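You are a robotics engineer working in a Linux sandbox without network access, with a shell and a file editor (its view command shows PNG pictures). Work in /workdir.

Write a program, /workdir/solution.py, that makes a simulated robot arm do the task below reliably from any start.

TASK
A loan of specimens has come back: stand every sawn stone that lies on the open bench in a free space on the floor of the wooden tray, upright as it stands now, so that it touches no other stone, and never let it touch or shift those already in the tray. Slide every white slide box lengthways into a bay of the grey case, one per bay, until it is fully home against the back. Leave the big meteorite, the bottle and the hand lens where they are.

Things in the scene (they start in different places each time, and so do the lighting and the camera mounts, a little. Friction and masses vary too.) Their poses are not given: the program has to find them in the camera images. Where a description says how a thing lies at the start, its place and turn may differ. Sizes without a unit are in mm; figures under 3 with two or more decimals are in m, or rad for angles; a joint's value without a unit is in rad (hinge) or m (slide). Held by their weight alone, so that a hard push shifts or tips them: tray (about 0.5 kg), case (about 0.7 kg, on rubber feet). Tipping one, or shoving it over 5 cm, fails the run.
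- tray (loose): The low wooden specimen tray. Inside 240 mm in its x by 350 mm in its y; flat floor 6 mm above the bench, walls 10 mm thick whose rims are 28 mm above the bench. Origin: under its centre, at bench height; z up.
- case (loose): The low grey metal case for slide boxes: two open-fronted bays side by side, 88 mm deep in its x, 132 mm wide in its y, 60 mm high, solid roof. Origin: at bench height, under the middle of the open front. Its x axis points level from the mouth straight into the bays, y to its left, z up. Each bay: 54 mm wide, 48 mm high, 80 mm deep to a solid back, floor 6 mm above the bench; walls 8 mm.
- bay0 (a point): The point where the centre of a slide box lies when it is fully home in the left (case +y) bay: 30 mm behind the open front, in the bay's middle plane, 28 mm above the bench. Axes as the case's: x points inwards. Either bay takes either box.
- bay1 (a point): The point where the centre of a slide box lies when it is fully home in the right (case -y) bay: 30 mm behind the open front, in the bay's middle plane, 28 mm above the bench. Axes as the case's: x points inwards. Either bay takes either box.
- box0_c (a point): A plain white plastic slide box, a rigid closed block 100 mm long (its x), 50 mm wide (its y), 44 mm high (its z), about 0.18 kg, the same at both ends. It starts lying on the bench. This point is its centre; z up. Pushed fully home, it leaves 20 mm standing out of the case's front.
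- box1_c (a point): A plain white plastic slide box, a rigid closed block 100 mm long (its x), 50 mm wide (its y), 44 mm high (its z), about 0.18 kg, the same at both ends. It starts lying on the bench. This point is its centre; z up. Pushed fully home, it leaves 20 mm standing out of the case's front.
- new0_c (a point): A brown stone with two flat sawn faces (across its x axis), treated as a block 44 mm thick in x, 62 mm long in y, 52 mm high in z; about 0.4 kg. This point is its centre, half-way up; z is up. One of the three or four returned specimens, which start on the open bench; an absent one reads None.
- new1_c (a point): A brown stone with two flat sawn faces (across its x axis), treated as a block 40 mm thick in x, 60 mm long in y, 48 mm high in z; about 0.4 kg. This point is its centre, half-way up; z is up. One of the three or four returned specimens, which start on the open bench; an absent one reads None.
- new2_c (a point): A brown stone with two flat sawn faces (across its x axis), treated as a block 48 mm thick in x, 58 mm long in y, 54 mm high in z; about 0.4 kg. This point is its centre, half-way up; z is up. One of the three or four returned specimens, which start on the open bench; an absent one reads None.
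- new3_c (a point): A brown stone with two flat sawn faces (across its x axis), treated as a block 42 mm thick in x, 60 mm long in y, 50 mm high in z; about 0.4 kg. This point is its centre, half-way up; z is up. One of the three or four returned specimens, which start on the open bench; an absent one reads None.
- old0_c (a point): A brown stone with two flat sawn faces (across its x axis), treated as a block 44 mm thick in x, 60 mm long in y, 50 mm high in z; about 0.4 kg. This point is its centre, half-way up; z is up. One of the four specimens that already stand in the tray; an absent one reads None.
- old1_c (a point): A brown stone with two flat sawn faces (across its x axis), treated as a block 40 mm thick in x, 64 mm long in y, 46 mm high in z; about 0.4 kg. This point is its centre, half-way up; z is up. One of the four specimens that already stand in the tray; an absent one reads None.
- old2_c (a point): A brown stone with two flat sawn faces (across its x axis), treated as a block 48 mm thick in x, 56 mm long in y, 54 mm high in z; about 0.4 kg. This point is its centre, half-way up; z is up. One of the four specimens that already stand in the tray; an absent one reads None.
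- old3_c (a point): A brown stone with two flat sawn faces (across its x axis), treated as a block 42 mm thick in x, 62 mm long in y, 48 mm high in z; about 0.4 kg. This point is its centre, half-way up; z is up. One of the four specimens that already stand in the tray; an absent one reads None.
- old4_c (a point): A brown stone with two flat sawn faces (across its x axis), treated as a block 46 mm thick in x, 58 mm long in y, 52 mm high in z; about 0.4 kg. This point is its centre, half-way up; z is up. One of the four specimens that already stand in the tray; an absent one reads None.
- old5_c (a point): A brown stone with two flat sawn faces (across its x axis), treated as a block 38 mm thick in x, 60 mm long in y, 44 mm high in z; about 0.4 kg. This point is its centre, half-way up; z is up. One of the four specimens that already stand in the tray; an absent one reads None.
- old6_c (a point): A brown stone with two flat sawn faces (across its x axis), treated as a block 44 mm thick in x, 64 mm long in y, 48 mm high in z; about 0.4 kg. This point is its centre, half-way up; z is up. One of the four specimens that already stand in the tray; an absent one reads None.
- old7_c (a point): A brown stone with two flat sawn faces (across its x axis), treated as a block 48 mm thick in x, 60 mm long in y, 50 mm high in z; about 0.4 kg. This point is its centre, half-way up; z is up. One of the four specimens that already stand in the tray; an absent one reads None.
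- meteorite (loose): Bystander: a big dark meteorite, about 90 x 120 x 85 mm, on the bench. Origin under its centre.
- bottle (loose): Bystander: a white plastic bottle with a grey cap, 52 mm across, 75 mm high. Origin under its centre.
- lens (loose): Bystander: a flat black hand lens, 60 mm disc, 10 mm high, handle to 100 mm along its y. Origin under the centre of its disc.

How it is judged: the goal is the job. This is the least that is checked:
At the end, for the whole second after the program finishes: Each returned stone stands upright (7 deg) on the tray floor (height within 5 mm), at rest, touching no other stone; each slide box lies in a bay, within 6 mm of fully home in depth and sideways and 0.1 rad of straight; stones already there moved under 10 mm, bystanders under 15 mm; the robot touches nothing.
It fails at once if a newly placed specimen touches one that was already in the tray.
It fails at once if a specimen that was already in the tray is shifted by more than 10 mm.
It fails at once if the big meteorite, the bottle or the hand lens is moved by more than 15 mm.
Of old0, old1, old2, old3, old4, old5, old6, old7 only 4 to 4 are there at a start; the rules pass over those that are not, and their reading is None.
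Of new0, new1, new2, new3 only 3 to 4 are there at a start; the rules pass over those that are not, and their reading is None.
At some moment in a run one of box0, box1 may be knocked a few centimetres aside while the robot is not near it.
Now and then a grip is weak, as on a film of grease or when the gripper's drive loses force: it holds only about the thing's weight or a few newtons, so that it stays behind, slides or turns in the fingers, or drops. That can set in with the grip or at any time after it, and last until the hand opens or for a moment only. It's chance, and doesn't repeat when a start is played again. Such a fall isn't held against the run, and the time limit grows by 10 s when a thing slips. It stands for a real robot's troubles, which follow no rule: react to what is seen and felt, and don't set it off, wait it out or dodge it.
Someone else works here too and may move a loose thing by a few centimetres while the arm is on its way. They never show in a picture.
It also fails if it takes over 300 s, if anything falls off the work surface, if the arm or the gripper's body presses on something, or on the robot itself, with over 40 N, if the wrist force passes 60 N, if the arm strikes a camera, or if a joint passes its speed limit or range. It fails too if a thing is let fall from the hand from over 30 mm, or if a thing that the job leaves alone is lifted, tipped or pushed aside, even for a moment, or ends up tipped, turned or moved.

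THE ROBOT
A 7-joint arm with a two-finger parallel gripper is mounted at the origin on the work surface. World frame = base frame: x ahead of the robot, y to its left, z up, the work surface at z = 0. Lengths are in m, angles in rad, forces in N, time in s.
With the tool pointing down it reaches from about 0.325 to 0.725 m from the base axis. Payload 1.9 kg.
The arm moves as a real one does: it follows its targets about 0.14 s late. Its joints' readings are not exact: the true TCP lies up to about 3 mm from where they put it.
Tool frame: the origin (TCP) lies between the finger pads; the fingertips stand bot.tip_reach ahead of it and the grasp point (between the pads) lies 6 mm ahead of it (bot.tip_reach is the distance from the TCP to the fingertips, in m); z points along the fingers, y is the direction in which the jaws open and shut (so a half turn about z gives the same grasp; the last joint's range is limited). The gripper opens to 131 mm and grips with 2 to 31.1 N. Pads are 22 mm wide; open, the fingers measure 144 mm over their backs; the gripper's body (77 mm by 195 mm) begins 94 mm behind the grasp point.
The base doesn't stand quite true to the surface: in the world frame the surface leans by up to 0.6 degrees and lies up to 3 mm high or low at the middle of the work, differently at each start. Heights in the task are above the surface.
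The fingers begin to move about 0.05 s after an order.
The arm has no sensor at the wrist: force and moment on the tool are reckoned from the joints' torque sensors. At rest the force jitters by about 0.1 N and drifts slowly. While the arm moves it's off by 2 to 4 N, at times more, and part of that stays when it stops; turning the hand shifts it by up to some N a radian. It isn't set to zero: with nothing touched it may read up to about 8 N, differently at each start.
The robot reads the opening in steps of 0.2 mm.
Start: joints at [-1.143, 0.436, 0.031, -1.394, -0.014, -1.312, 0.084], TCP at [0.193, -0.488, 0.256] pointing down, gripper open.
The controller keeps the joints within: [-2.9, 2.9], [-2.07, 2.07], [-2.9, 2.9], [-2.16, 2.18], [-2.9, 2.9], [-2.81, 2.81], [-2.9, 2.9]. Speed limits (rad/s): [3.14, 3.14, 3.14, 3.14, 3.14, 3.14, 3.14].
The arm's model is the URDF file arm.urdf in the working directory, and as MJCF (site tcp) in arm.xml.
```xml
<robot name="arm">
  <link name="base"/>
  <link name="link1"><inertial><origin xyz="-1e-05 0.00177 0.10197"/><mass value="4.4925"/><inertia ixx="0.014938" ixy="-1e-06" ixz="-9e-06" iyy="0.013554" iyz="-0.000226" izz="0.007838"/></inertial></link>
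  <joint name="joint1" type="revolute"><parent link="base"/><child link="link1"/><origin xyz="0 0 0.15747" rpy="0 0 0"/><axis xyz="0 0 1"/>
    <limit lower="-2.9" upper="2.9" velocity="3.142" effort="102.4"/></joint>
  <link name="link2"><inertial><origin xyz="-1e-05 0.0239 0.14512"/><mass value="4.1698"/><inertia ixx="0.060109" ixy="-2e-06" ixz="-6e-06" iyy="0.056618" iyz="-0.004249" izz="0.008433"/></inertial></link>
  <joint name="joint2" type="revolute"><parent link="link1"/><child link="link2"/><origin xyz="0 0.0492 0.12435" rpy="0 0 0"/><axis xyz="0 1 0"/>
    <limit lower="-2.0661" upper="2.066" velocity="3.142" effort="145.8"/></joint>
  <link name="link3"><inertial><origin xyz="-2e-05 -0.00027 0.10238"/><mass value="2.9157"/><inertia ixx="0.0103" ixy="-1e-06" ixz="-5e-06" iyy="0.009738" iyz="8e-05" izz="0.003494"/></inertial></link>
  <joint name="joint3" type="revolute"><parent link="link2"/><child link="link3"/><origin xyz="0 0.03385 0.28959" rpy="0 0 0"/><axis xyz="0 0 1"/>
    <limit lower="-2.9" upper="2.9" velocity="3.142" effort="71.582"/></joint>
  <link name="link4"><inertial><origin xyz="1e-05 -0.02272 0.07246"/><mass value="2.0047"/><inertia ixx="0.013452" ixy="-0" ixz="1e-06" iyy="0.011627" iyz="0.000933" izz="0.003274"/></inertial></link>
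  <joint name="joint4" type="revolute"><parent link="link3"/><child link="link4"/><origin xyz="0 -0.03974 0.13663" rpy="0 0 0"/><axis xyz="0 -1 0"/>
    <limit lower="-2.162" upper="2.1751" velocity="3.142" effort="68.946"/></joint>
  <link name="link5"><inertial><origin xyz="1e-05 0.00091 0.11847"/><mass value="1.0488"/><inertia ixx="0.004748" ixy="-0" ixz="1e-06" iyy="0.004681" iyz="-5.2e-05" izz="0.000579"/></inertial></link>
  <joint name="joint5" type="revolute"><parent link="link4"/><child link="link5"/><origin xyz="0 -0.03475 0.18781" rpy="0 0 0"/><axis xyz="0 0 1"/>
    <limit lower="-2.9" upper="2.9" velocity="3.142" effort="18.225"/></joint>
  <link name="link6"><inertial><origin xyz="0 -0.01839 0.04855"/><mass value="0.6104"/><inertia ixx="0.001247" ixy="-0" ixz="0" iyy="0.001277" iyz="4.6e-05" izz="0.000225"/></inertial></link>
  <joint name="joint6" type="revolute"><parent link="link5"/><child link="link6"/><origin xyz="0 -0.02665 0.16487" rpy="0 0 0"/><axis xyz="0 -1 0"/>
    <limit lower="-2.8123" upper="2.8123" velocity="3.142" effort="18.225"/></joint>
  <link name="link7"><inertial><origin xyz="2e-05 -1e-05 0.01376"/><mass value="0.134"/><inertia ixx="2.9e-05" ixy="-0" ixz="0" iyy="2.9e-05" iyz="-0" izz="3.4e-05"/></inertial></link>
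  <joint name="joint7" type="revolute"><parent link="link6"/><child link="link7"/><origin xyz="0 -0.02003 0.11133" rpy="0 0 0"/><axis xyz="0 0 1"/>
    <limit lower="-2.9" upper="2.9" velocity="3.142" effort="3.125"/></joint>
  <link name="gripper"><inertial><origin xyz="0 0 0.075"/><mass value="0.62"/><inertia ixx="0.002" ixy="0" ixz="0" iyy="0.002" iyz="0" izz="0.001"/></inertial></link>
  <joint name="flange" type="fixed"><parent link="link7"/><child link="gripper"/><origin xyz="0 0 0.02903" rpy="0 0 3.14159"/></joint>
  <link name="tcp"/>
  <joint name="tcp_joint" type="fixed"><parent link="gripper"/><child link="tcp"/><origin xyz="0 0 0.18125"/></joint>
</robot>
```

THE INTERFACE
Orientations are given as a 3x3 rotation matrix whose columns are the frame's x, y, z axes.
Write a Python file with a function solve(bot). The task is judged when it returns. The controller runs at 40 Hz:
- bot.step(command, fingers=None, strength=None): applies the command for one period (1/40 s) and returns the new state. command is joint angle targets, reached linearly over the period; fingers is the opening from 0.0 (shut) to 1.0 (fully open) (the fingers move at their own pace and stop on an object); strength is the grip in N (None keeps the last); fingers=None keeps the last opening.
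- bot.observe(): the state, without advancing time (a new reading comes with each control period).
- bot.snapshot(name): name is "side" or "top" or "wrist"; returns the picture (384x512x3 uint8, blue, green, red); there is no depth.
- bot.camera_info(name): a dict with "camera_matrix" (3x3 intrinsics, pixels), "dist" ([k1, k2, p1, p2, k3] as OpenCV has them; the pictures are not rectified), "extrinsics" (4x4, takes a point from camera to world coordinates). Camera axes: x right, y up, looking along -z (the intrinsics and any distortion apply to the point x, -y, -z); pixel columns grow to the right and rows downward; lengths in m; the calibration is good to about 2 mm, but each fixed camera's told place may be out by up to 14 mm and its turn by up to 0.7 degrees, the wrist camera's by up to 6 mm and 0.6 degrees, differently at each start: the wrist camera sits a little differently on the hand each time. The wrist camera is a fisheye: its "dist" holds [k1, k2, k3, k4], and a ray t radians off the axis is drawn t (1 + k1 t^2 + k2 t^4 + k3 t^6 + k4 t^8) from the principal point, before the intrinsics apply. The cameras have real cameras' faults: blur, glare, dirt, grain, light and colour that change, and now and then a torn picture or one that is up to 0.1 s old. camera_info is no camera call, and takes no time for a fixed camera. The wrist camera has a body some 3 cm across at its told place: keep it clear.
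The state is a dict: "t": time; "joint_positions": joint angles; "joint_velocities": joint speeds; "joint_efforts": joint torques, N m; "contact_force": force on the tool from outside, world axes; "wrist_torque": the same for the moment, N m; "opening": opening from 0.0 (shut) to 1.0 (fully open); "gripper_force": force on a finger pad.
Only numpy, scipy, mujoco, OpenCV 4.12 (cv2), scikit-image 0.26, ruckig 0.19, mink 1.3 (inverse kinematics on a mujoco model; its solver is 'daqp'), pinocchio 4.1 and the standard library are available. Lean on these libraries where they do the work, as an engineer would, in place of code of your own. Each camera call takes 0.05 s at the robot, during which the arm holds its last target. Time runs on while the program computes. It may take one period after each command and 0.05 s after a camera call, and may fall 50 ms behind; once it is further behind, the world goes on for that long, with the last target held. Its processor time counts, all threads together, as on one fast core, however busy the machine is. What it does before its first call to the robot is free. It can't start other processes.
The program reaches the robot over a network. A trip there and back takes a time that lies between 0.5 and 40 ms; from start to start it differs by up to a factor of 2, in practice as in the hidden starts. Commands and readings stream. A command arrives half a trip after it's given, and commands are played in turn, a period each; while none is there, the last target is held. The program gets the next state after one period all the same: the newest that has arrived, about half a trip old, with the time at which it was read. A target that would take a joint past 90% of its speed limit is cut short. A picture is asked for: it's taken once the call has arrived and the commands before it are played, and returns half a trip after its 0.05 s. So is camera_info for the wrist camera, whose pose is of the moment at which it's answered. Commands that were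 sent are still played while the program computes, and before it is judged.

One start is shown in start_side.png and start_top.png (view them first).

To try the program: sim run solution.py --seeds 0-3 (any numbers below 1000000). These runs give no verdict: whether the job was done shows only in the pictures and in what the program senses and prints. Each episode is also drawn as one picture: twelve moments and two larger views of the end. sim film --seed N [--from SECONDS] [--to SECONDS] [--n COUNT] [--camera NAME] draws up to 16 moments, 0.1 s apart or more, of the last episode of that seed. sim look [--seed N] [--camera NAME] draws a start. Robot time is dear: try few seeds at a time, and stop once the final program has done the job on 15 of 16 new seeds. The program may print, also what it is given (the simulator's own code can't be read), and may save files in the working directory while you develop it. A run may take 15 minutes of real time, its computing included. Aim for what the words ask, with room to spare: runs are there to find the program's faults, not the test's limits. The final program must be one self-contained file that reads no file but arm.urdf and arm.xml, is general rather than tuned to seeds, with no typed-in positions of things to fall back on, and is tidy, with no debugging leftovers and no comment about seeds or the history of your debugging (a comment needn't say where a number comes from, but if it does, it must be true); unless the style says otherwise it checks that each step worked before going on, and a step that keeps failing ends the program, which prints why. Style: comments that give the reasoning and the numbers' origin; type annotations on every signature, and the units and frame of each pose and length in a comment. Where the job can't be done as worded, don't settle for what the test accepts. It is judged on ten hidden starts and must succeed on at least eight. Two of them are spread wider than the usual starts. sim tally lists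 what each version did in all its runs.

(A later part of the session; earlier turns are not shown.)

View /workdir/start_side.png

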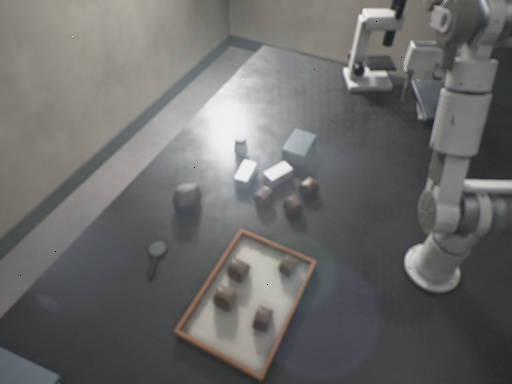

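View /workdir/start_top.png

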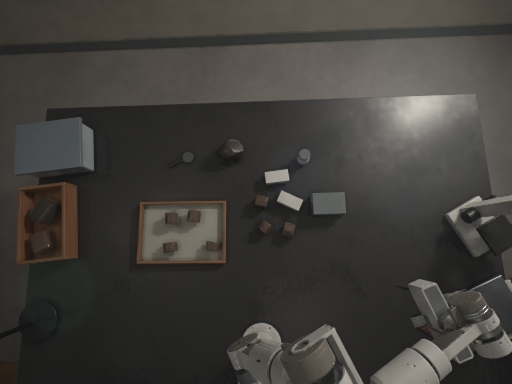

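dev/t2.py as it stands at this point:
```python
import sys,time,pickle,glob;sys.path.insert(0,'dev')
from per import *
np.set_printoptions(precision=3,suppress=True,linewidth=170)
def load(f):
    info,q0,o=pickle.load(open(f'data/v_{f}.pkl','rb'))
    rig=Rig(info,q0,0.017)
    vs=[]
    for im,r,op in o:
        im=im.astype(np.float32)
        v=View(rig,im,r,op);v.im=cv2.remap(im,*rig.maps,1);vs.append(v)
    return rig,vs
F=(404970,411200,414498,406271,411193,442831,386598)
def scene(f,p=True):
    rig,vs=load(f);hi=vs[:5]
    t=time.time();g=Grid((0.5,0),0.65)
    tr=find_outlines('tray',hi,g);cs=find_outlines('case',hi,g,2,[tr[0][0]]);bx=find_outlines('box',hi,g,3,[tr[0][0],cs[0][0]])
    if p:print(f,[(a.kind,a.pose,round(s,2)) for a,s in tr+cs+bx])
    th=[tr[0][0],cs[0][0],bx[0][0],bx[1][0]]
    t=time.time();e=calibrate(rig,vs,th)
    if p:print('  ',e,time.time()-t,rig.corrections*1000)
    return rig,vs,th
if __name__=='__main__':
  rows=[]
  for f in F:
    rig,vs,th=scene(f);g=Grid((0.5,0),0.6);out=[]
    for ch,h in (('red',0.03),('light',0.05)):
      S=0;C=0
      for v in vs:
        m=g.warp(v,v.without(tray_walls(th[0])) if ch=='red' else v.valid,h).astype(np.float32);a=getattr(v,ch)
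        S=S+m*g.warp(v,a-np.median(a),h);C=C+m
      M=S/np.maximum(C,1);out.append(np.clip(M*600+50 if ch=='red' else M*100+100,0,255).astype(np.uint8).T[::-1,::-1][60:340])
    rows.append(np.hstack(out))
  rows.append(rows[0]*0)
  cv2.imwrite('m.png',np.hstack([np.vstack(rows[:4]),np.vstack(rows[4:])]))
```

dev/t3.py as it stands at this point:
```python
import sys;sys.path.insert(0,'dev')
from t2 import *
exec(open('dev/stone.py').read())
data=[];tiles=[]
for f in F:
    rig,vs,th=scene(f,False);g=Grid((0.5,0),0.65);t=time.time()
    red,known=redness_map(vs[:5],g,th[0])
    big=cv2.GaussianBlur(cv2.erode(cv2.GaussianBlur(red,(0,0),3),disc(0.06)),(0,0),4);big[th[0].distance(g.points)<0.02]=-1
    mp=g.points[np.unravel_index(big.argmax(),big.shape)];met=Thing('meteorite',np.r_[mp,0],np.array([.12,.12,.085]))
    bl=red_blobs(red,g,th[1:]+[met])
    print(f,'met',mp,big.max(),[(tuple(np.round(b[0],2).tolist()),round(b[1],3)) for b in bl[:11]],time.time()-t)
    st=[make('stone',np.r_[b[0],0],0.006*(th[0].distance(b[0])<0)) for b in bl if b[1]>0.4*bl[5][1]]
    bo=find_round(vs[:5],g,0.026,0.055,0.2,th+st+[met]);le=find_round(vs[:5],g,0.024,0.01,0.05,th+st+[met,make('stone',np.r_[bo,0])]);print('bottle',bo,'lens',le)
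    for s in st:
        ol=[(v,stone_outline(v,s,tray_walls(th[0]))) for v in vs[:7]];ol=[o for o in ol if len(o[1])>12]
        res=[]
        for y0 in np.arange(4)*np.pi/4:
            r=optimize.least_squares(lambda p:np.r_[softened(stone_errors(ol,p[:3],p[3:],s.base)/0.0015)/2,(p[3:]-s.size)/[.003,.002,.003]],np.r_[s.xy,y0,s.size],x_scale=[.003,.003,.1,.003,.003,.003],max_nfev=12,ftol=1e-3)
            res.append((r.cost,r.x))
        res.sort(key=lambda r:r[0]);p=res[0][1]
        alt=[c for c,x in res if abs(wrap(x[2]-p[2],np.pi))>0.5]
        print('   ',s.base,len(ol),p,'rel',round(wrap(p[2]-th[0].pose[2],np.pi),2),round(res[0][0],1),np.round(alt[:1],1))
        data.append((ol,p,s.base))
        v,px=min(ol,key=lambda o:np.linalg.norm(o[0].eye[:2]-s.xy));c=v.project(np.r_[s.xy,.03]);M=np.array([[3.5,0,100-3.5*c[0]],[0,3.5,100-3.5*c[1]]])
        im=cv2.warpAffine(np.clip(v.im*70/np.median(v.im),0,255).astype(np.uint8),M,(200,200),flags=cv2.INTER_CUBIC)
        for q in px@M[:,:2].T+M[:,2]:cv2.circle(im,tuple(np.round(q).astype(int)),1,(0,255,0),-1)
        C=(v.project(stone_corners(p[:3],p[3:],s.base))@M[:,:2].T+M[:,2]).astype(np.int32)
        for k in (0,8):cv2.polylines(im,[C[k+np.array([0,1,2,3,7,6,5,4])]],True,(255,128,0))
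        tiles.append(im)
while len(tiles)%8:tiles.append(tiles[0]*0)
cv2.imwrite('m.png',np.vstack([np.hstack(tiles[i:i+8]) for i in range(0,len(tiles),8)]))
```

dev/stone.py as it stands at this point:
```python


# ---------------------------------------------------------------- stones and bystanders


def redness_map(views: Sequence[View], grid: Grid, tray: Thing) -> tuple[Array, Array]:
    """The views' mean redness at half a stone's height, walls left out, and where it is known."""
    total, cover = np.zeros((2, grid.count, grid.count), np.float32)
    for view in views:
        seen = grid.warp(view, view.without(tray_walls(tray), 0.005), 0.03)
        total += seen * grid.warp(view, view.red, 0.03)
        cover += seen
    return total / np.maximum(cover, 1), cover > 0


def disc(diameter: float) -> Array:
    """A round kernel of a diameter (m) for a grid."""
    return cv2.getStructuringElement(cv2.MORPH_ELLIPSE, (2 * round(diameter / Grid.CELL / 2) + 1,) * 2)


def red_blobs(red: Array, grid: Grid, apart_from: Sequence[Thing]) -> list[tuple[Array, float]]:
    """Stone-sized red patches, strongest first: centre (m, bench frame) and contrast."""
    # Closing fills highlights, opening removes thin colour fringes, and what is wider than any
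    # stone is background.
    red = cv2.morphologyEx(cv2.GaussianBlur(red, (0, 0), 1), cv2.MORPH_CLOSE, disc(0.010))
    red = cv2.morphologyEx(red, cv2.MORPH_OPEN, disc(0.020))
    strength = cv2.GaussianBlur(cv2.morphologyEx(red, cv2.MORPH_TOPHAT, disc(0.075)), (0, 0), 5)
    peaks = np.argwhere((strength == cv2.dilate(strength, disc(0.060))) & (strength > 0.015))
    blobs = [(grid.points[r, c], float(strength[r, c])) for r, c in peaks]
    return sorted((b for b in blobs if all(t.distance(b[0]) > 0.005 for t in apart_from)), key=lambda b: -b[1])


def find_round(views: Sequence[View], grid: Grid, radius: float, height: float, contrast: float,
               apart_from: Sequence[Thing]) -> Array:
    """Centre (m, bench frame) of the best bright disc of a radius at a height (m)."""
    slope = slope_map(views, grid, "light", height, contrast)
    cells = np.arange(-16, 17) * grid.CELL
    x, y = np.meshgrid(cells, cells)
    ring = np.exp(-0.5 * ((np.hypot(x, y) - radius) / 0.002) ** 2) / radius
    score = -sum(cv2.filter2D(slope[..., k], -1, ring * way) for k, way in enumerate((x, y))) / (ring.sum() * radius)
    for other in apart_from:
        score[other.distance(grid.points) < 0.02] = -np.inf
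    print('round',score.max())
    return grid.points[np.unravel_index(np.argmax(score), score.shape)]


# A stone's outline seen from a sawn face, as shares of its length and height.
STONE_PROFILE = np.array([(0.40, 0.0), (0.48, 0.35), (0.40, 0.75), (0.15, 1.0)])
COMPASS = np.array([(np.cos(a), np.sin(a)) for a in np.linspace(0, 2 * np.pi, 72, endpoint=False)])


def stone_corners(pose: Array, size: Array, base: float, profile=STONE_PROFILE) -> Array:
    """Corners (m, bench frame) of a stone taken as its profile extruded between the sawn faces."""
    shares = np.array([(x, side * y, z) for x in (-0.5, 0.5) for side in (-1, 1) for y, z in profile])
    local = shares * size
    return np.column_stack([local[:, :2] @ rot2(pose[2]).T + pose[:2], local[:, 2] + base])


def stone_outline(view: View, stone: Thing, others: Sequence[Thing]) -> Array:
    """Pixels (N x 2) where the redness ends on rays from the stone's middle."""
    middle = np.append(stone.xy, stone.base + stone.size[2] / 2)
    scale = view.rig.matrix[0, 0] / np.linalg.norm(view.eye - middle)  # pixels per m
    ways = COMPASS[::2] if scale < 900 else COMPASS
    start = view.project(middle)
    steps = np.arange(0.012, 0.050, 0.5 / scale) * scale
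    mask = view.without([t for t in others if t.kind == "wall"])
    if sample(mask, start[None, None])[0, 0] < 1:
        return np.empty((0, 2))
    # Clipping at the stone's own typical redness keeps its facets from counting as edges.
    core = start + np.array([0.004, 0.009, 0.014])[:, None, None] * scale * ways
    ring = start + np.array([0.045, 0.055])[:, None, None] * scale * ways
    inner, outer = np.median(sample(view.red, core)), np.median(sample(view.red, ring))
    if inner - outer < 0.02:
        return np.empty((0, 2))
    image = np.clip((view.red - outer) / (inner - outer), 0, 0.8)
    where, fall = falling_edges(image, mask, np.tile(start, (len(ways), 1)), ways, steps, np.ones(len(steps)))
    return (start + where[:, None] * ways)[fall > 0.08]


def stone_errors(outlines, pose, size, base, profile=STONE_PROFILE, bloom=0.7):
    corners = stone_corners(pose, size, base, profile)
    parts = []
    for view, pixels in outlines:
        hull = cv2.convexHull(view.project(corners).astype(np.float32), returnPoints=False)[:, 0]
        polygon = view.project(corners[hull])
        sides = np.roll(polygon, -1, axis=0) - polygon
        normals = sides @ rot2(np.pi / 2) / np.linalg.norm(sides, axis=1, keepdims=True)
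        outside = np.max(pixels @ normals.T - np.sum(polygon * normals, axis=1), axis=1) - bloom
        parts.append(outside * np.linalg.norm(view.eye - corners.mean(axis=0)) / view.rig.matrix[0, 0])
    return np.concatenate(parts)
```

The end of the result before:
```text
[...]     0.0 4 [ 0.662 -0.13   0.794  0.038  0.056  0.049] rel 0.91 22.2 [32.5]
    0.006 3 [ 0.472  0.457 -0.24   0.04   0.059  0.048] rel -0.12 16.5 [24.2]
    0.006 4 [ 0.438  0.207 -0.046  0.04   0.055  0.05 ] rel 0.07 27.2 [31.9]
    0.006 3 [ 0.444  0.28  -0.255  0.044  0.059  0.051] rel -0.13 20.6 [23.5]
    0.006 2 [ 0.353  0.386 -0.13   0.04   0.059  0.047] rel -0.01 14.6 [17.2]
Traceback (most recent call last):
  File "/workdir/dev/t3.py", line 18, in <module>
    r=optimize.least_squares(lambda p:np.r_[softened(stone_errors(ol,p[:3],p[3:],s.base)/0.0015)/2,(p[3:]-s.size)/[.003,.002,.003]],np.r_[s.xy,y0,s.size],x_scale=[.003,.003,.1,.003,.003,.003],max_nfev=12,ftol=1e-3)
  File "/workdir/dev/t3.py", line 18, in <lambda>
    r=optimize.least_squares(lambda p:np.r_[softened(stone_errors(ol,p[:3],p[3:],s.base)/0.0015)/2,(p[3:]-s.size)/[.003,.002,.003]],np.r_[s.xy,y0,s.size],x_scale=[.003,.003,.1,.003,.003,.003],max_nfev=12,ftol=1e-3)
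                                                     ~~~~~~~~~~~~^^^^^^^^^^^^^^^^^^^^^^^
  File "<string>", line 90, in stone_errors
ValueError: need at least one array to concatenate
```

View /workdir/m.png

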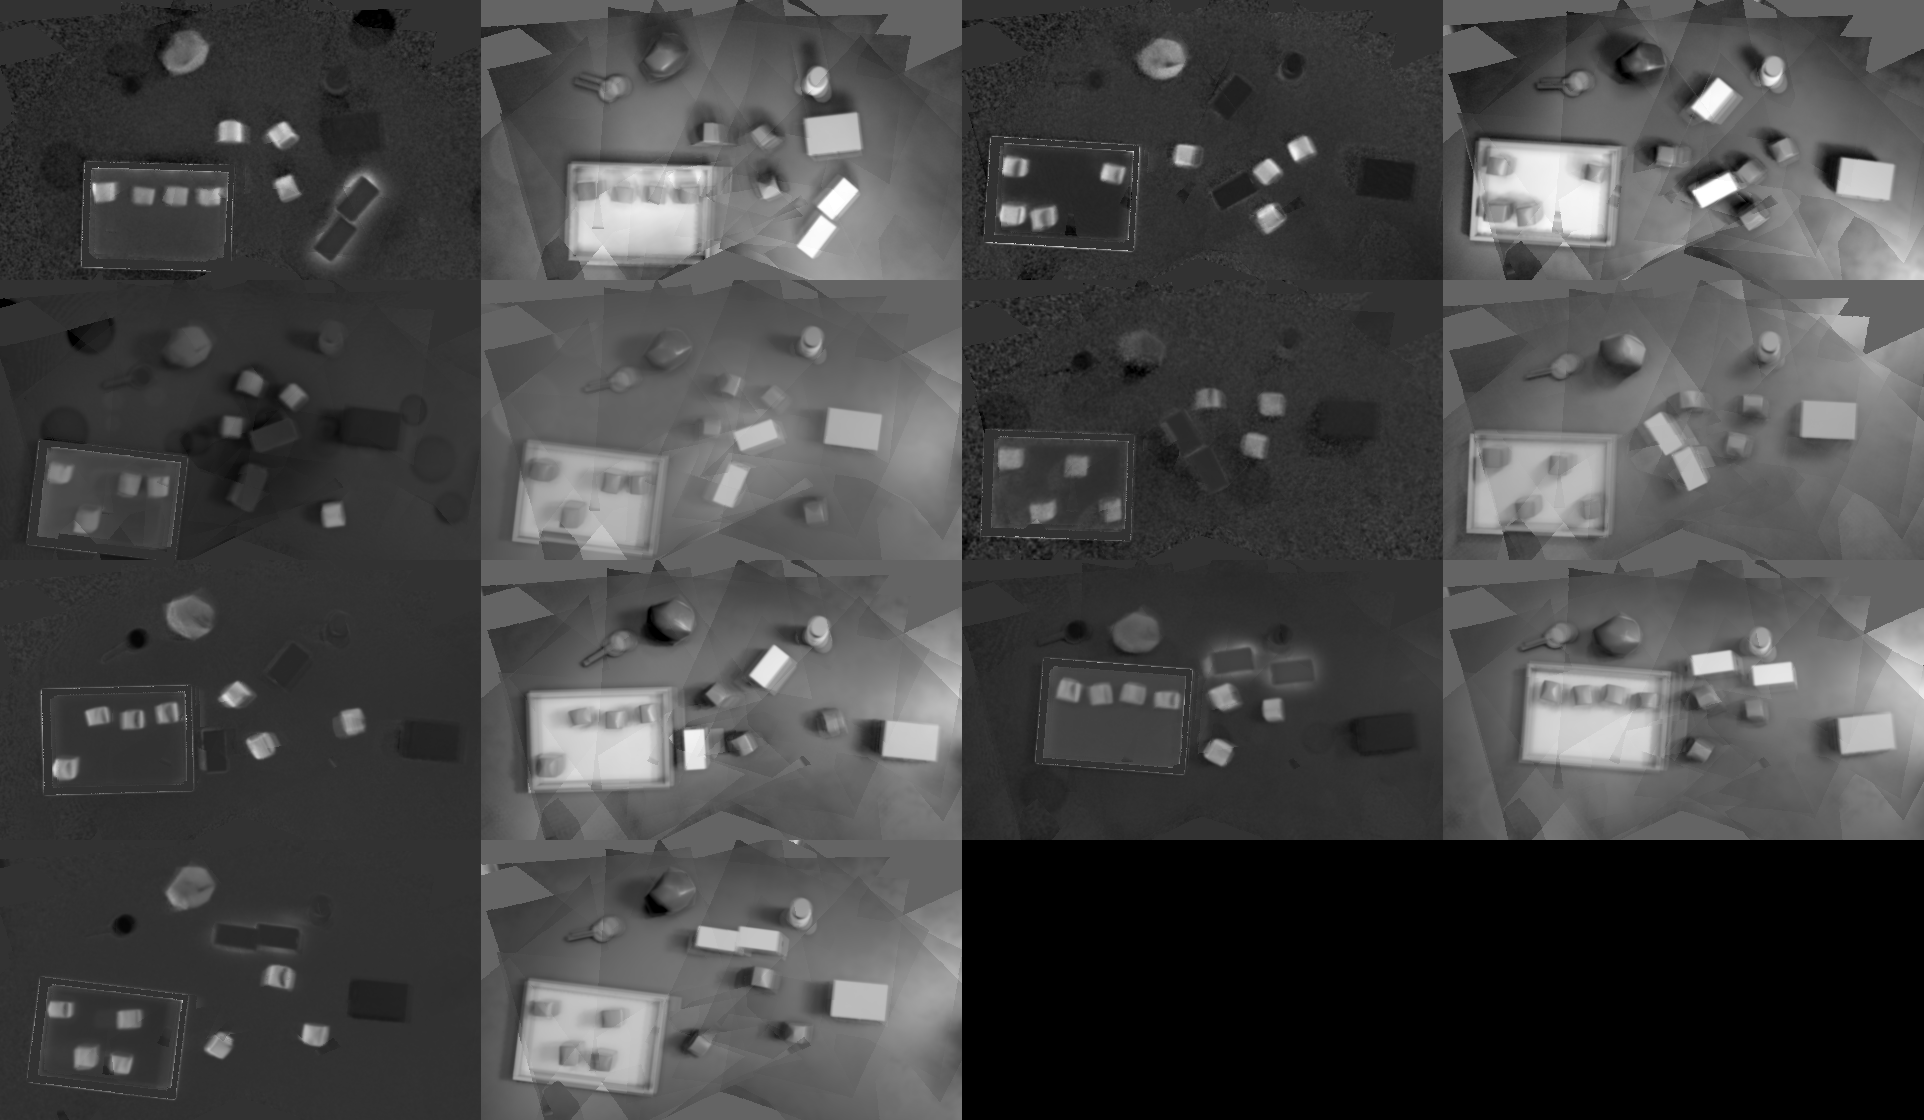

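```bash
cd /workdir; sed -i 's/t.distance(b\[0\]) > 0.005/t.distance(b[0]) > 0.012/' dev/stone.py
python - <<'E'
s=open('dev/t3.py').read()
s=s.replace("        res=[]","        if not ol:print('    none',s.xy);continue\n        res=[]").replace("b[1]>0.4*bl[5][1]","b[1]>0.2*bl[5][1]")
s=s.replace("round(res[0][0],1),","'supp',np.round([np.sum(np.abs(stone_errors([o],p[:3],p[3:],s.base))<0.003)/36 for o in ol],1),round(res[0][0],1),")
open('dev/t3.py','w').write(s)
E
OMP_NUM_THREADS=1 python dev/t3.py
```

View /workdir/m.png

```text
404970 met [0.812 0.135] 0.053913448 [((0.62, 0.02), 0.191), ((0.62, -0.1), 0.187), ((0.49, -0.12), 0.155), ((0.46, 0.07), 0.119), ((0.48, 0.34), 0.11), ((0.46, 0.16), 0.106), ((0.46, 0.24), 0.088), ((0.51, -0.32), 0.07), ((0.5, -0.28), 0.069), ((0.3, -0.19), 0.055), ((0.4, -0.31), 0.053)] 0.07636880874633789
round 0.44345282312426887
round 0.9987676089891271
bottle [ 0.747 -0.237] lens [0.747 0.277]
    0.0 6 [ 0.622  0.024 -0.034  0.044  0.057  0.054] rel -0.0 supp [0.8 0.8 1.  0.3 0.6 0.8] 24.8 [30.2]
    0.0 3 [ 0.615 -0.102  0.625  0.043  0.057  0.049] rel 0.66 supp [0.4 0.8 1. ] 9.5 [16.2]
    0.0 2 [ 0.48  -0.119  2.004  0.043  0.06   0.051] rel -1.11 supp [0.9 0.2] 8.1 [12.3]
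    0.006 5 [0.463 0.078 0.03  0.04  0.056 0.049] rel 0.06 supp [0.5 0.6 0.4 0.4 0.6] 21.0 [24.9]
    0.006 3 [0.472 0.343 0.033 0.041 0.058 0.05 ] rel 0.06 supp [0.9 0.8 0.4] 9.3 [22.6]
    0.006 4 [ 0.463  0.161 -0.088  0.039  0.057  0.051] rel -0.06 supp [0.5 0.8 0.8 0.6] 25.4 [35.1]
    0.006 3 [0.463 0.243 3.01  0.035 0.057 0.048] rel -0.1 supp [0.8 0.9 0.6] 18.9 [26.]
    0.0 2 [ 0.526 -0.334  0.817  0.044  0.06   0.051] rel 0.85 supp [0.3 0.4] 13.2 [13.9]
    0.0 1 [ 0.497 -0.259  2.46   0.045  0.06   0.051] rel -0.65 supp [0.4] 8.1 [8.2]
    0.0 2 [ 0.318 -0.203  0.819  0.042  0.06   0.05 ] rel 0.85 supp [0.2 0.1] 24.8 [25.1]
    0.0 2 [ 0.394 -0.314  0.827  0.043  0.06   0.051] rel 0.86 supp [0.4 0.4] 11.1 [11.1]
    0.0 1 [ 0.397 -0.204  0.938  0.044  0.06   0.051] rel 0.97 supp [0.4] 2.8 [5.4]
411200 met [0.787 0.12 ] 0.029576268 [((0.36, -0.23), 0.124), ((0.69, -0.03), 0.098), ((0.58, 0.02), 0.09), ((0.66, -0.14), 0.081), ((0.47, 0.45), 0.078), ((0.43, 0.2), 0.06), ((0.44, 0.27), 0.044), ((0.35, 0.37), 0.036), ((0.33, 0.49), 0.027), ((0.31, 0.21), 0.018), ((0.81, -0.24), 0.015)] 0.07151675224304199
round 0.1796915887049395
round 0.9967666066454134
bottle [ 0.757 -0.237] lens [0.718 0.247]
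    0.0 3 [ 0.361 -0.231  1.728  0.043  0.058  0.05 ] rel -1.29 supp [0.7 0.6 0.5] 15.6 [26.3]
    0.0 4 [ 0.693 -0.025 -0.334  0.042  0.058  0.054] rel -0.21 supp [0.7 0.7 0.7 0.2] 22.3 [25.]
    0.0 5 [0.583 0.022 1.43  0.039 0.056 0.051] rel 1.55 supp [0.6 0.8 0.5 0.4 0.6] 27.1 [29.2]
    0.0 4 [ 0.662 -0.13   0.794  0.038  0.056  0.049] rel 0.91 supp [0.6 0.9 0.8 0.5] 22.2 [32.5]
    0.006 3 [ 0.472  0.457 -0.24   0.04   0.059  0.048] rel -0.12 supp [0.5 0.8 0.4] 16.5 [24.2]
    0.006 4 [ 0.438  0.207 -0.046  0.04   0.055  0.05 ] rel 0.07 supp [0.6 0.6 0.9 0.8] 27.2 [31.9]
    0.006 3 [ 0.444  0.28  -0.255  0.044  0.059  0.051] rel -0.13 supp [0.7 0.8 0.2] 20.6 [23.5]
    0.006 2 [ 0.353  0.386 -0.13   0.04   0.059  0.047] rel -0.01 supp [0.7 0.6] 14.6 [17.2]
    none [0.328 0.487]
    none [0.312 0.215]
    none [ 0.812 -0.235]
414498 met [0.812 0.142] 0.048579764 [((0.55, -0.28), 0.152), ((0.62, 0.02), 0.151), ((0.48, -0.05), 0.138), ((0.43, 0.45), 0.132), ((0.56, 0.36), 0.116), ((0.55, 0.28), 0.095), ((0.57, 0.19), 0.082)] 0.07327985763549805
round 0.47073916373276387
round 0.9993809536742321
bottle [ 0.785 -0.247] lens [0.762 0.262]
    0.0 2 [ 0.548 -0.281  1.811  0.041  0.06   0.052] rel -1.36 supp [1.  0.8] 5.3 [14.9]
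    0.0 5 [0.615 0.012 0.755 0.04  0.06  0.051] rel 0.73 supp [0.9 0.9 1.  0.8 0.9] 16.1 [39.4]
    0.0 3 [ 0.486 -0.053  0.538  0.043  0.059  0.051] rel 0.51 supp [0.8 0.8 0.6] 7.9 [12.1]
    0.006 3 [ 0.431  0.444 -0.062  0.043  0.06   0.05 ] rel -0.09 supp [0.2 0.7 0.3] 12.6 [17.4]
    0.006 4 [0.559 0.358 0.204 0.037 0.056 0.046] rel 0.18 supp [1.  0.7 0.7 1. ] 18.2 [39.9]
    0.006 5 [0.552 0.269 0.049 0.039 0.056 0.052] rel 0.02 supp [0.8 0.8 0.4 0.6 0.9] 25.3 [32.8]
    0.006 5 [0.568 0.182 0.171 0.042 0.055 0.052] rel 0.14 supp [0.7 0.7 0.8 0.9 1. ] 19.2 [30.3]
406271 met [0.833 0.125] 0.04947441 [((0.43, 0.05), 0.14), ((0.46, -0.18), 0.139), ((0.5, 0.28), 0.119), ((0.41, 0.39), 0.116), ((0.53, 0.46), 0.111), ((0.39, 0.3), 0.109), ((0.61, -0.09), 0.102), ((0.75, -0.12), 0.025), ((0.71, 0.08), 0.018)] 0.07866215705871582
round 0.35671980880542087
round 0.999660755918486
bottle [ 0.782 -0.2  ] lens [0.747 0.295]
    0.0 5 [0.435 0.051 1.011 0.038 0.06  0.047] rel 1.13 supp [1.  1.  0.6 0.6 1. ] 15.4 [28.1]
    0.0 2 [ 0.464 -0.185 -0.159  0.041  0.061  0.051] rel -0.04 supp [1.  0.6] 6.0 [13.3]
    0.006 4 [0.504 0.277 0.067 0.038 0.057 0.051] rel 0.19 supp [0.6 1.  1.  0.8] 15.7 [33.6]
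    0.006 3 [0.411 0.383 0.003 0.042 0.058 0.051] rel 0.13 supp [0.3 0.8 0.6] 17.3 [19.9]
    0.006 3 [ 0.527  0.454 -0.011  0.033  0.059  0.048] rel 0.11 supp [0.5 0.7 0.4] 17.3 [23.3]
    0.006 3 [0.393 0.3   2.949 0.036 0.057 0.046] rel -0.07 supp [1.  0.7 0.8] 18.9 [26.2]
    0.0 3 [ 0.61  -0.098 -0.144  0.046  0.058  0.052] rel -0.02 supp [1.  0.7 0.3] 15.1 [18.1]
    0.0 2 [ 0.751 -0.106  0.732  0.043  0.059  0.051] rel 0.85 supp [0.1 0.2] 14.7 [15.5]
411193 met [0.802 0.098] 0.07809925 [((0.42, 0.48), 0.198), ((0.58, -0.24), 0.194), ((0.52, -0.16), 0.189), ((0.56, 0.05), 0.183), ((0.42, -0.16), 0.175), ((0.52, 0.23), 0.158), ((0.54, 0.48), 0.143), ((0.41, 0.4), 0.133)] 0.0747678279876709
round 0.4966036611923176
round 1.0010095591626536
bottle [ 0.77 -0.22] lens [0.762 0.272]
    0.006 3 [ 0.417  0.479 -0.12   0.04   0.059  0.049] rel -0.06 supp [0.3 0.9 0.5] 15.0 [21.9]
    0.0 3 [ 0.579 -0.246  0.436  0.043  0.057  0.051] rel 0.5 supp [0.7 0.7 0.7] 14.9 [24.1]
    0.0 3 [ 0.521 -0.161  0.754  0.042  0.058  0.051] rel 0.82 supp [0.6 0.6 0.8] 16.3 [23.1]
    0.0 5 [0.562 0.043 1.467 0.039 0.056 0.05 ] rel 1.53 supp [0.6 0.4 1.  0.5 1. ] 20.3 [31.1]
    0.0 3 [ 0.405 -0.17   2.297  0.045  0.058  0.051] rel -0.78 supp [0.7 0.8 0.1] 14.5 [19.8]
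    0.006 5 [0.517 0.224 2.871 0.036 0.057 0.048] rel -0.21 supp [0.4 0.7 0.7 1.  0.7] 23.9 [40.2]
    0.006 3 [0.535 0.468 2.973 0.037 0.058 0.051] rel -0.11 supp [0.3 0.7 0.3] 15.2 [21.2]
    0.006 3 [0.409 0.398 0.117 0.043 0.058 0.051] rel 0.18 supp [0.4 0.7 0.8] 8.8 [14.2]
442831 met [0.787 0.155] 0.013546664 [((0.54, -0.13), 0.105), ((0.51, 0.48), 0.102), ((0.64, -0.17), 0.101), ((0.37, 0.22), 0.096), ((0.37, 0.4), 0.094), ((0.49, 0.31), 0.087), ((0.66, -0.01), 0.084)] 0.07507181167602539
round 0.3737924650178081
round 0.9963306298392178
bottle [ 0.797 -0.218] lens [0.755 0.305]
    0.0 2 [ 0.536 -0.131  1.366  0.042  0.06   0.052] rel 1.4 supp [0.5 1. ] 10.4 [17.1]
    0.006 3 [0.504 0.487 0.001 0.042 0.059 0.051] rel 0.04 supp [0.7 0.3 0.5] 14.4 [19.4]
    0.0 4 [ 0.642 -0.173  1.5    0.045  0.058  0.053] rel 1.54 supp [0.6 0.7 0.7 0.3] 28.3 [33.3]
    0.006 3 [0.378 0.228 1.756 0.038 0.059 0.051] rel -1.35 supp [0.5 0.4 0.6] 19.3 [28.2]
    0.006 2 [0.374 0.401 0.128 0.037 0.057 0.047] rel 0.16 supp [0.8 0.6] 14.3 [18.]
    0.006 4 [ 0.488  0.317 -0.096  0.043  0.058  0.05 ] rel -0.06 supp [0.1 0.7 0.8 0.6] 23.3 [26.8]
    0.0 4 [ 0.655 -0.011  0.132  0.04   0.059  0.048] rel 0.17 supp [0.8 0.9 0.9 0.5] 18.0 [34.8]
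386598 met [0.772 0.165] 0.04263606 [((0.47, -0.04), 0.142), ((0.61, -0.05), 0.137), ((0.58, -0.18), 0.129), ((0.6, 0.09), 0.093), ((0.62, 0.18), 0.092), ((0.62, 0.26), 0.092), ((0.63, 0.34), 0.085), ((0.74, -0.09), 0.025), ((0.72, -0.13), 0.023)] 0.07572793960571289
round 0.3147774009494813
round 0.6107305903775857
bottle [0.755 0.323] lens [ 0.75  -0.195]
    0.0 3 [ 0.468 -0.041  1.077  0.046  0.057  0.052] rel 1.15 supp [0.9 0.9 0.6] 6.8 [10.2]
    0.0 4 [ 0.609 -0.054  1.968  0.043  0.059  0.051] rel -1.1 supp [0.8 1.  0.6 0.4] 13.1 [26.2]
    0.0 3 [ 0.578 -0.176  1.699  0.039  0.057  0.049] rel -1.37 supp [0.9 0.8 0.6] 15.8 [23.3]
    0.006 6 [0.6   0.088 3.083 0.035 0.059 0.047] rel 0.02 supp [0.7 0.6 1.  0.5 0.6 1. ] 30.4 [59.5]
    0.006 5 [ 0.616  0.172 -0.191  0.04   0.058  0.05 ] rel -0.11 supp [0.9 0.9 0.7 0.7 1. ] 19.2 [39.6]
    0.006 5 [0.614 0.252 0.109 0.042 0.055 0.052] rel 0.19 supp [0.7 0.9 0.7 0.7 0.9] 22.2 [31.6]
    0.006 4 [ 0.624  0.335 -0.196  0.043  0.055  0.048] rel -0.12 supp [1.  0.7 0.7 0.9] 19.7 [30.9]
    0.0 2 [ 0.757 -0.082  0.101  0.044  0.06   0.051] rel 0.18 supp [0.2 0.2] 8.3 [10.2]
    0.0 3 [ 0.718 -0.112 -0.546  0.044  0.06   0.052] rel -0.47 supp [0.2 0.5 0.2] 16.9 [17.2]
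```

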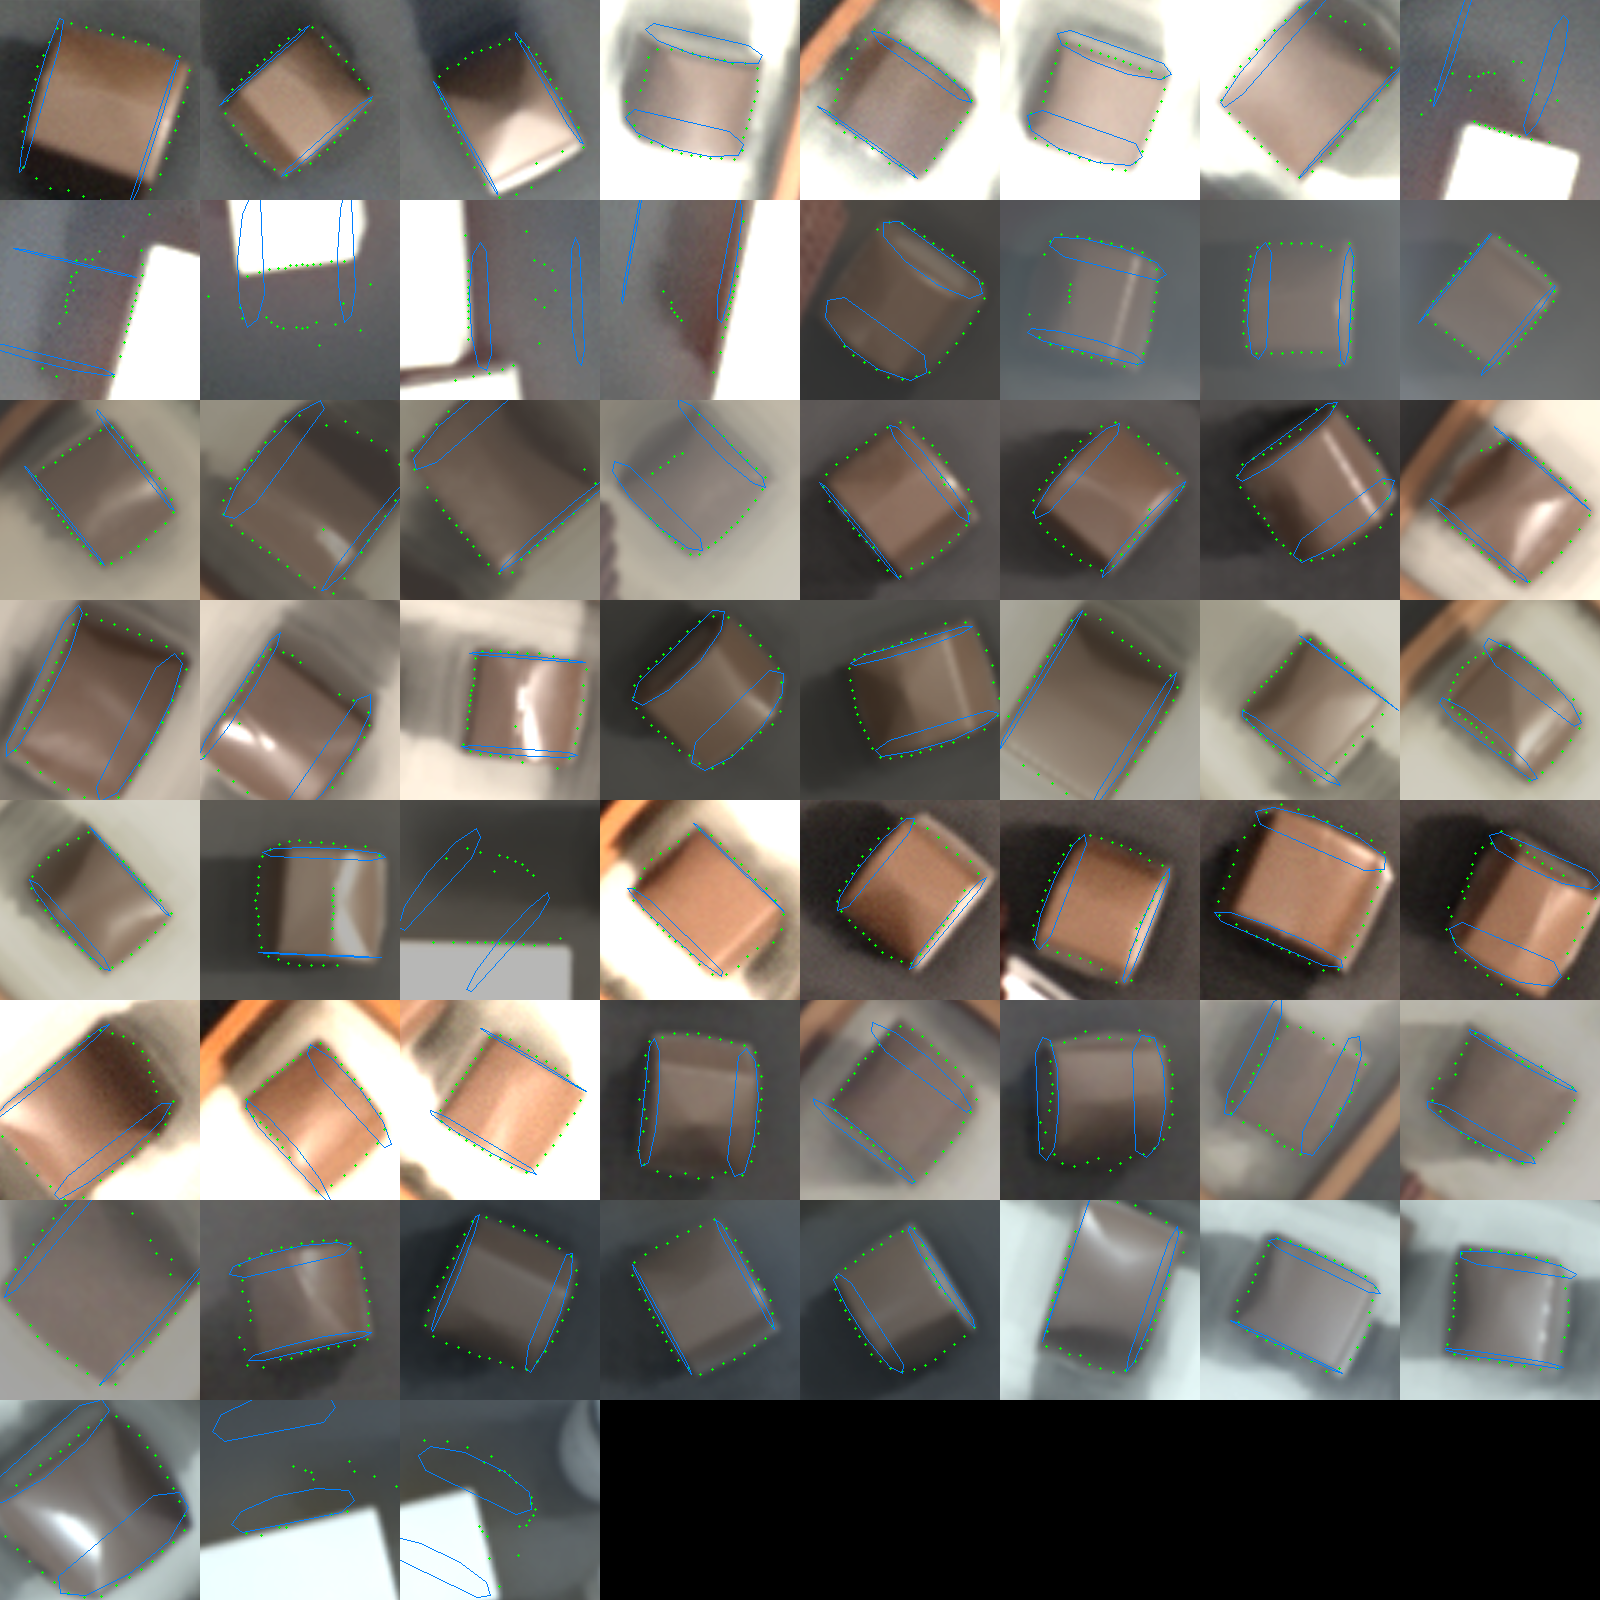

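```bash
cd /workdir; cat > dev/t4.py <<'E'
import sys;sys.path.insert(0,'dev')
from t2 import *
exec(open('dev/stone.py').read().replace("    print('round',score.max())\n",""))
def rs(views,grid,radius,height,contrast):
    slope = slope_map(views, grid, "light", height, contrast)
    cells = np.arange(-16, 17) * grid.CELL
    x, y = np.meshgrid(cells, cells)
    ring = np.exp(-0.5 * ((np.hypot(x, y) - radius) / 0.002) ** 2) / radius
    return -sum(cv2.filter2D(slope[..., k], -1, ring * way) for k, way in enumerate((x, y))) / (ring.sum() * radius)
data=[]
for f in F:
    rig,vs,th=scene(f,False);g=Grid((0.5,0),0.65)
    red,known=redness_map(vs[:5],g,th[0])
    big=cv2.GaussianBlur(cv2.erode(cv2.GaussianBlur(red,(0,0),3),disc(0.06)),(0,0),4);big[th[0].distance(g.points)<0.02]=-1
    mp=g.points[np.unravel_index(big.argmax(),big.shape)];met=Thing('meteorite',np.r_[mp,0],np.array([.12,.12,.085]))
    big2=big.copy();big2[met.distance(g.points)<0.02]=-1;print('met',big.max(),big2.max())
    bl=red_blobs(red,g,th[1:]+[met]);sts=[]
    for b in bl[:8]:
        s=make('stone',np.r_[b[0],0],0.006*(th[0].distance(b[0])<0))
        ol=[(v,stone_outline(v,s,tray_walls(th[0]))) for v in vs[:7]];ol=[o for o in ol if len(o[1])>12]
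        if not ol:continue
        res=[]
        for y0 in np.arange(4)*np.pi/4:
            r=optimize.least_squares(lambda p:np.r_[softened(stone_errors(ol,p[:3],p[3:],s.base)/0.0015)/2,(p[3:]-s.size)/[.003,.002,.003]],np.r_[s.xy,y0,s.size],x_scale=[.003,.003,.1,.003,.003,.003],max_nfev=12,ftol=1e-3)
            res.append((r.cost,r.x))
        p=min(res,key=lambda r:r[0])[1]
        if max(np.sum(np.abs(stone_errors([o],p[:3],p[3:],s.base))<0.003)/36 for o in ol)>.6:
            sts.append(s)
            if s.base==0:data.append((ol,p))
    le=find_round(vs[:5],g,0.024,0.01,0.05,th+sts+[met])
    ex=np.min([o.distance(g.points) for o in th+sts+[met,make('stone',np.r_[le,0])]],axis=0)<0.02
    out=[]
    for spec in ([(0.016,.075,.06)],[(0.019,.075,.06)],[(0.022,.075,.06)],[(0.026,.045,.1)],[(0.026,.055,.1)],[(0.026,.055,.15),(0.026,0.03,.15),(0.026,.005,.15)]):
        S=sum(rs(vs[:5],g,*k) for k in spec)/len(spec);S[ex]=-1;i=np.unravel_index(S.argmax(),S.shape);a=S.max();S[np.linalg.norm(g.points-g.points[i],axis=2)<0.04]=-1
        out.append('%s %.2f/%.2f'%(g.points[i],a,S.max()))
    print(f,le,*out)
def stone_corners(pose,size,base,P):
    sh=[(x,s*y,z) for x in (-.5,.5) for s in (-1,1) for y,z in zip(P[:4],(0,P[4],P[5],P[6]))]+[(0,s*y*P[7],z*P[8]) for s in (-1,1) for y,z in zip(P[:4],(0,P[4],P[5],P[6]))]
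    local=np.array(sh)*size
    return np.column_stack([local[:, :2] @ rot2(pose[2]).T + pose[:2], local[:, 2] + base])
P=np.array([.4,.48,.4,.15,.35,.75,.98,1.05,1.03,0.5]);S0=np.array(SIZES['stone'])
for it in range(5):
    r=optimize.least_squares(lambda Q:np.r_[np.concatenate([softened(stone_errors(ol,p[:3],np.r_[p[3],S0[1:]],0,Q,0.5)/0.0015) for ol,p in data]),(Q-P)/.03],P,max_nfev=10);P=r.x;print(r.cost,P)
    for ol,p in data:
        p[:4]=optimize.least_squares(lambda q:np.r_[softened(stone_errors(ol,q[:3],np.r_[q[3],S0[1:]],0,P,.5)/0.0015)/2,(q[3]-.044)/.003],p[:4],x_scale=[.003,.003,.1,.003],max_nfev=12).x
for ol,p in data:
    c=[optimize.least_squares(lambda q:np.r_[softened(stone_errors(ol,q[:3],np.r_[q[3],S0[1:]],0,P,.5)/0.0015)/2,(q[3]-.044)/.003],p[:4]+[0,0,a,0],x_scale=[.003,.003,.1,.003],max_nfev=12).cost for a in (0,1.57)]
    print(p[:4],np.round(c,1))
E
OMP_NUM_THREADS=1 python dev/t4.py
```

```text
met 0.053913448 0.015184425
404970 [0.747 0.277] [ 0.757 -0.237] 0.57/0.42 [ 0.752 -0.237] 0.72/0.42 [ 0.755 -0.237] 0.73/0.45 [ 0.743 -0.237] 0.61/0.27 [ 0.74  -0.237] 0.55/0.26 [ 0.747 -0.237] 0.60/0.17
met 0.029576268 0.017608011
411200 [0.718 0.247] [ 0.802 -0.22 ] 0.56/0.43 [ 0.8   -0.225] 0.77/0.37 [ 0.8   -0.225] 0.83/0.27 [ 0.792 -0.225] 0.54/0.12 [ 0.81 -0.23] 0.51/0.25 [ 0.797 -0.225] 0.41/0.15
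met 0.048579764 0.01538812
414498 [0.762 0.262] [ 0.777 -0.235] 0.57/0.32 [ 0.775 -0.24 ] 0.80/0.31 [ 0.777 -0.24 ] 0.86/0.31 [ 0.787 -0.253] 0.54/0.27 [ 0.785 -0.247] 0.63/0.25 [ 0.775 -0.242] 0.47/0.18
met 0.04947441 0.018207012
406271 [0.747 0.295] [ 0.775 -0.193] 0.55/0.38 [ 0.772 -0.198] 0.76/0.39 [ 0.772 -0.198] 0.82/0.46 [ 0.762 -0.198] 0.49/0.23 [ 0.78  -0.203] 0.54/0.23 [ 0.77 -0.2 ] 0.45/0.15
met 0.07809925 0.020188177
411193 [0.762 0.272] [ 0.777 -0.22 ] 0.63/0.46 [ 0.775 -0.223] 0.80/0.42 [ 0.777 -0.223] 0.82/0.40 [ 0.77 -0.22] 0.63/0.32 [ 0.77 -0.22] 0.60/0.29 [ 0.772 -0.223] 0.57/0.27
met 0.013546664 0.0030839138
442831 [0.755 0.305] [ 0.787 -0.208] 0.54/0.31 [ 0.787 -0.215] 0.84/0.37 [ 0.787 -0.215] 0.94/0.46 [ 0.802 -0.215] 0.48/0.21 [ 0.797 -0.218] 0.55/0.20 [ 0.795 -0.218] 0.26/0.14
met 0.04263606 0.026781159
386598 [0.785 0.32 ] [ 0.752 -0.188] 0.56/0.37 [ 0.75  -0.193] 0.77/0.44 [ 0.752 -0.193] 0.82/0.47 [ 0.745 -0.193] 0.50/0.23 [ 0.757 -0.198] 0.46/0.22 [ 0.747 -0.193] 0.42/0.15
1341.1974705572975 [0.336 0.451 0.381 0.178 0.306 0.746 1.017 1.047 0.981 0.5  ]
1287.2031657019147 [0.326 0.447 0.38  0.18  0.317 0.747 1.012 1.058 0.96  0.5  ]
1278.2606063122994 [0.323 0.444 0.379 0.18  0.321 0.747 1.008 1.061 0.958 0.5  ]
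1278.2309340022261 [0.321 0.444 0.378 0.179 0.323 0.749 1.005 1.062 0.958 0.5  ]
1278.051174997902 [0.32  0.443 0.377 0.179 0.324 0.752 1.003 1.063 0.957 0.5  ]
[ 0.62   0.024 -0.033  0.048] [21.5 28.4]
[ 0.615 -0.102  0.622  0.043] [ 8.5 15.6]
[ 0.481 -0.118  1.973  0.044] [ 7.8 11.9]
[ 0.361 -0.232  1.74   0.044] [13.6 24.3]
[ 0.693 -0.025 -0.351  0.043] [19.1 23.7]
[0.583 0.022 1.445 0.04 ] [25.  27.2]
[ 0.662 -0.13   0.786  0.037] [20.4 33.6]
[ 0.548 -0.281  1.794  0.042] [ 7.4 13.5]
[0.615 0.012 0.727 0.042] [19.1 37. ]
[ 0.486 -0.052  0.478  0.045] [ 6.6 12.9]
[0.436 0.051 1.021 0.039] [17.1 30.7]
[ 0.464 -0.184 -0.172  0.041] [ 7.  12.1]
[ 0.61  -0.097 -0.155  0.047] [12.3 16.3]
[ 0.579 -0.246  0.45   0.044] [13.7 23.6]
[ 0.521 -0.161  0.747  0.042] [14.9 22.2]
[0.562 0.043 1.448 0.039] [18.2 28.9]
[ 0.406 -0.169  2.175  0.046] [11.1 18.5]
[ 0.536 -0.131  1.357  0.043] [10.6 16.3]
[ 0.643 -0.173  1.508  0.047] [26.4 34.3]
[ 0.655 -0.012  0.146  0.04 ] [19.7 34.4]
[ 0.468 -0.041  1.057  0.047] [ 5.1 11.2]
[ 0.61  -0.054  1.973  0.044] [13.  22.6]
[ 0.577 -0.176  1.698  0.039] [13.9 21.6]
```

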